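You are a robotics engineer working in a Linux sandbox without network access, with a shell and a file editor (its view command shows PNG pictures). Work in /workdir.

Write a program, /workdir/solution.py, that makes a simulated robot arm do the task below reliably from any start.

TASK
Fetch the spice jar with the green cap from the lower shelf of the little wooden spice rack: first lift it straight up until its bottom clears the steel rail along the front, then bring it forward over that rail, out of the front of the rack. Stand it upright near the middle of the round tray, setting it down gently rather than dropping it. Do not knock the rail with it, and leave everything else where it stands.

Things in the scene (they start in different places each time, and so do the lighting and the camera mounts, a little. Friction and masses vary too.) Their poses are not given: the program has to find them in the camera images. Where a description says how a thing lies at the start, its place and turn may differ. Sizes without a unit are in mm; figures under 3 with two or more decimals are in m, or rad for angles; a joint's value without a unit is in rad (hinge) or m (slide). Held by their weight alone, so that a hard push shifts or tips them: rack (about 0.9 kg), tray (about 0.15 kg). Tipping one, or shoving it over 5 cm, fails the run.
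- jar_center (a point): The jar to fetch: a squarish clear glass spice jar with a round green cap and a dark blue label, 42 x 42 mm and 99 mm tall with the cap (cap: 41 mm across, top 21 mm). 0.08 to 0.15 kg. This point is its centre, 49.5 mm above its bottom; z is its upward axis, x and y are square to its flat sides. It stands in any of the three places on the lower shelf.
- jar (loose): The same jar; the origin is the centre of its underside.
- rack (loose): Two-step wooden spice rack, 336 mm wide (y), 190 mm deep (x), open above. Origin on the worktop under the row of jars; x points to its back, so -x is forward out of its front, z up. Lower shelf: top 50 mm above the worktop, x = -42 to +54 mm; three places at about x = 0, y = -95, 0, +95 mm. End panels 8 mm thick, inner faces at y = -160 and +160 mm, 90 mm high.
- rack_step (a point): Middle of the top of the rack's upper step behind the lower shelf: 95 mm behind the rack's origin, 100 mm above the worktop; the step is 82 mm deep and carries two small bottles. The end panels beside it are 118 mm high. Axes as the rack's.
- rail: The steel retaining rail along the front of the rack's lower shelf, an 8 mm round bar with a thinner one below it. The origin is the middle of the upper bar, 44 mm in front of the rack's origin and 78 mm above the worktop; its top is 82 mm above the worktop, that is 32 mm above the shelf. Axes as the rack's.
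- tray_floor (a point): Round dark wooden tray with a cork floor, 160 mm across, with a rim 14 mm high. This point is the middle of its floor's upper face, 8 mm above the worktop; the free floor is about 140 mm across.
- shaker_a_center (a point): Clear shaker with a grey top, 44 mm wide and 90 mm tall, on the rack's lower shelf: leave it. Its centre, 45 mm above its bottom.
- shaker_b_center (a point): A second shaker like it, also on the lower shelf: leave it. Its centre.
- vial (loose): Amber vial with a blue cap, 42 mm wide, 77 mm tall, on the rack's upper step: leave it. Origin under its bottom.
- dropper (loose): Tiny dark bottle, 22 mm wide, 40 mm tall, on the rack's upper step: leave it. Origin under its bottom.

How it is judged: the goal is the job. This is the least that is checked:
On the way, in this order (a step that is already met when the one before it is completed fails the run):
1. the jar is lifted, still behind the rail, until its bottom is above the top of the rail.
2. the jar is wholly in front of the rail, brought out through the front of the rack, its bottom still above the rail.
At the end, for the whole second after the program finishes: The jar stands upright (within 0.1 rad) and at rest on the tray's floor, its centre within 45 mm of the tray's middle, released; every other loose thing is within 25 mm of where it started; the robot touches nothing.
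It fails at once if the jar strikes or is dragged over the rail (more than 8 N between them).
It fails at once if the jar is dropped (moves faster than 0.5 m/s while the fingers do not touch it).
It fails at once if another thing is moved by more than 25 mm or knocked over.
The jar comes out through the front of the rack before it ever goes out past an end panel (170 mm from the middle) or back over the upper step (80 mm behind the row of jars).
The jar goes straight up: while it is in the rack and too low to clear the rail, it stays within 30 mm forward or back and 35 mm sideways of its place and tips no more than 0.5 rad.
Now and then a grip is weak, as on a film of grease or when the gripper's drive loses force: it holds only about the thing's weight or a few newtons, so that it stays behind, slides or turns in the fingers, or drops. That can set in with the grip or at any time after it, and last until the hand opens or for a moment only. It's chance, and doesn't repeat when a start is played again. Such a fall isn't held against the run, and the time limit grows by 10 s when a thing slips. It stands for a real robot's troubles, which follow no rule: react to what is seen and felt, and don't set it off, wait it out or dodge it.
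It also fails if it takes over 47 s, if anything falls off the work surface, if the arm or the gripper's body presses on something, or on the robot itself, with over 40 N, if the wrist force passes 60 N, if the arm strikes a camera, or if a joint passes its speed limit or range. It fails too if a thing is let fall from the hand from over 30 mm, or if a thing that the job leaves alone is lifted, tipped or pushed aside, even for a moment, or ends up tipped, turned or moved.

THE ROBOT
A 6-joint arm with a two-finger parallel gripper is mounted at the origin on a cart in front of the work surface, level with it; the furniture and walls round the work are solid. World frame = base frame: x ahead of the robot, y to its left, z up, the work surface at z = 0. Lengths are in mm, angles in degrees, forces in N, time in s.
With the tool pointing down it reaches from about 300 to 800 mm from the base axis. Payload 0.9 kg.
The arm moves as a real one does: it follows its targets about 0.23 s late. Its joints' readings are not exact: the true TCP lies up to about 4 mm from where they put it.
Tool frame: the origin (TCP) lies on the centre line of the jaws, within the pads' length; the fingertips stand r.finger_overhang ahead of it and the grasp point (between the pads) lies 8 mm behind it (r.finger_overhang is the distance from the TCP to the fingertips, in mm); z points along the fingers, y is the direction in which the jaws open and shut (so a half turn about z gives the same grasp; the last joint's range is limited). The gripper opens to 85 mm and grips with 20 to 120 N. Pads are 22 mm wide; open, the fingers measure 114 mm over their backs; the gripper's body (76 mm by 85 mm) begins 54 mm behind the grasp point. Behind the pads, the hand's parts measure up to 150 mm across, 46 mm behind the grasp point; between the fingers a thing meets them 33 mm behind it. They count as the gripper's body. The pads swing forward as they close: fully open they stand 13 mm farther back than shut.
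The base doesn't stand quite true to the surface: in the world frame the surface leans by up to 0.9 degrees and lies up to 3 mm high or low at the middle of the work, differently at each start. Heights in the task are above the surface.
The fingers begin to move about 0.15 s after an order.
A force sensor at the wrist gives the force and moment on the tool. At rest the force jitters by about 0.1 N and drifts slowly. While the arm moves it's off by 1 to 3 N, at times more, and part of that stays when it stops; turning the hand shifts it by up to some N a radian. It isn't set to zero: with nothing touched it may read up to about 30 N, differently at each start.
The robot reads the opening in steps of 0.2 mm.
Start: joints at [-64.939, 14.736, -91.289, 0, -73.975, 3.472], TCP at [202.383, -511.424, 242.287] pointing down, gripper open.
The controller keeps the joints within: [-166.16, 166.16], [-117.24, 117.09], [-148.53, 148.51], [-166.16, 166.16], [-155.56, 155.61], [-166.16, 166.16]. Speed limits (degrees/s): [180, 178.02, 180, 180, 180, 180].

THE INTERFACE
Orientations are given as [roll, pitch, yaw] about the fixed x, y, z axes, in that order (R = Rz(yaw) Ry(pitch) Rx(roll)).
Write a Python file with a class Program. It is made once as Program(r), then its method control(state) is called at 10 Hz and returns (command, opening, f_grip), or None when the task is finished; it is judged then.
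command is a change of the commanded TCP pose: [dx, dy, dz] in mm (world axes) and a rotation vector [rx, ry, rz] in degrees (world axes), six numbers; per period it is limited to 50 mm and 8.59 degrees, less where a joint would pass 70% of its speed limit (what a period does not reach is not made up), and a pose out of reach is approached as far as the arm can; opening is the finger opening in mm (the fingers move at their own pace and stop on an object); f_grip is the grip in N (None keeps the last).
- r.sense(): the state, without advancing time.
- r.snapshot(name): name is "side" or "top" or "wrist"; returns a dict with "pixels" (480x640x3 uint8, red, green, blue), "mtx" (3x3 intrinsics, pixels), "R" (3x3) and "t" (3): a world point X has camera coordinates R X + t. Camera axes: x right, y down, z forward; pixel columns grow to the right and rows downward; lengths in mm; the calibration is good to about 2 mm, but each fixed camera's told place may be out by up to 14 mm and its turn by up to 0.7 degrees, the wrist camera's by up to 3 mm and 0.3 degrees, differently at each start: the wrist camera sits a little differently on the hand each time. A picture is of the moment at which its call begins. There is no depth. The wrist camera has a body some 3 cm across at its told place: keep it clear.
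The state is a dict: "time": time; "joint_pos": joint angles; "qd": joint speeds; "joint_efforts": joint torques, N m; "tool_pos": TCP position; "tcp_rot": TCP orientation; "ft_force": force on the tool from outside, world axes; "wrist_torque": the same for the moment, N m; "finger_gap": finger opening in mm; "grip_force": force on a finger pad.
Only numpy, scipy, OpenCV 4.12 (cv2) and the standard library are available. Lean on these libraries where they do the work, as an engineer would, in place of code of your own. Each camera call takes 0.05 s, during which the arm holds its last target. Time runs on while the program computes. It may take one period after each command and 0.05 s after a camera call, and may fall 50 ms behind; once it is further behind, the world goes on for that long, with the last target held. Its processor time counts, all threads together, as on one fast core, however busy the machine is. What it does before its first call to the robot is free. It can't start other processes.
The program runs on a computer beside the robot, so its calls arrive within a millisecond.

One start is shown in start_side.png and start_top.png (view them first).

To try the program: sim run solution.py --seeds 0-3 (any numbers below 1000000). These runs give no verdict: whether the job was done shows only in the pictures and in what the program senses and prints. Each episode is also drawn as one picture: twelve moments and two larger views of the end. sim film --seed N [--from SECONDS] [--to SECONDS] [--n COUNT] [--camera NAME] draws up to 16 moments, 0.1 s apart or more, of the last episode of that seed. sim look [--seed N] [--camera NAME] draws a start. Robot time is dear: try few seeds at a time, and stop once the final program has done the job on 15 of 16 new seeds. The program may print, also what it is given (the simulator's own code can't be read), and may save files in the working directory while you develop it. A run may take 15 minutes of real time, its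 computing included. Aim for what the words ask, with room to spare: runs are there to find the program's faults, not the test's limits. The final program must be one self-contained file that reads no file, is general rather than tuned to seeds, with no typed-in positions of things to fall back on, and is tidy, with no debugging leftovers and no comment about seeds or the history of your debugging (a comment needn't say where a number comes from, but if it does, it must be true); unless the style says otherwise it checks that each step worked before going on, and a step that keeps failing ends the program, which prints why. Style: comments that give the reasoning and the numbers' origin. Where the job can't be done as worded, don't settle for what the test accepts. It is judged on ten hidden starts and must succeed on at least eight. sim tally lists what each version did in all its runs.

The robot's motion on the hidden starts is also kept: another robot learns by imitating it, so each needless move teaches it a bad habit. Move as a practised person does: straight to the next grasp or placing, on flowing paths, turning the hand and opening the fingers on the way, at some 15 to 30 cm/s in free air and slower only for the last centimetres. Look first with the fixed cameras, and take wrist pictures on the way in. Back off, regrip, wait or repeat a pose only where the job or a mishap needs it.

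View /workdir/start_side.png

View /workdir/start_top.png

```bash
cd /workdir; ls -la; sim --help; sim run --help; sim look --help; sim film --help; nproc; python3 -V
```

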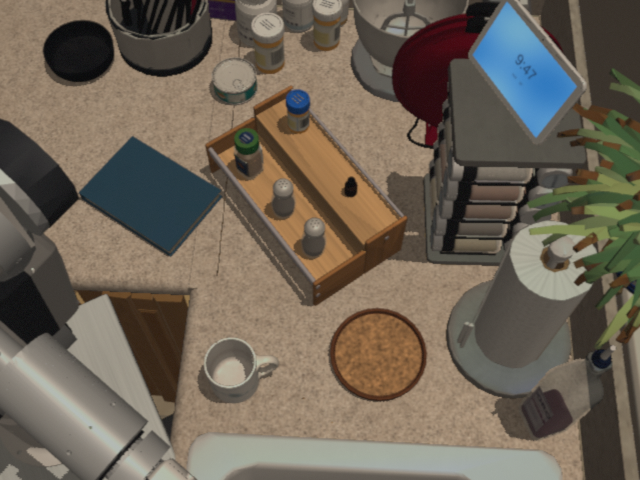

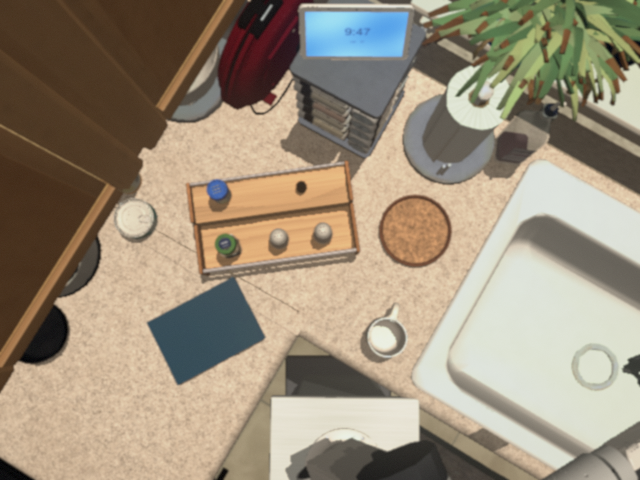

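```text
total 864
drwxr-xr-x  3 agent agent   4096 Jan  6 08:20 .
drwxr-xr-x 23 root  root    4096 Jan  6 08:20 ..
drwxr-xr-x  2 agent agent   4096 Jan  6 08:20 pics
-rw-r--r--  1 agent agent 436472 Jan  1  1970 start_side.png
-rw-r--r--  1 agent agent 430758 Jan  1  1970 start_top.png
usage: sim [-h] {run,look,film,tally} ...

positional arguments:
  {run,look,film,tally}

options:
  -h, --help            show this help message and exit
usage: sim run [-h] [--seeds SEEDS] [--film] program

positional arguments:
  program

options:
  -h, --help     show this help message and exit
  --seeds SEEDS
  --film
usage: sim look [-h] [--seed SEED] [--camera CAMERA]

options:
  -h, --help       show this help message and exit
  --seed SEED
  --camera CAMERA
usage: sim film [-h] [--seed SEED] [--from START] [--to STOP] [--n N]
                [--camera CAMERA]

options:
  -h, --help       show this help message and exit
  --seed SEED
  --from START
  --to STOP
  --n N
  --camera CAMERA
4
Python 3.13.15
```

```bash
cd /workdir; for s in 1 2 3 4 5 6; do sim look --seed $s; done; sim look --seed 1 --camera wrist; ls pics
```

```text
picture: /workdir/pics/look_1.png
picture: /workdir/pics/look_2.png
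picture: /workdir/pics/look_3.png
picture: /workdir/pics/look_4.png
picture: /workdir/pics/look_5.png
picture: /workdir/pics/look_6.png
picture: /workdir/pics/look_7.png
look_1.png
look_2.png
look_3.png
look_4.png
look_5.png
look_6.png
look_7.png
```

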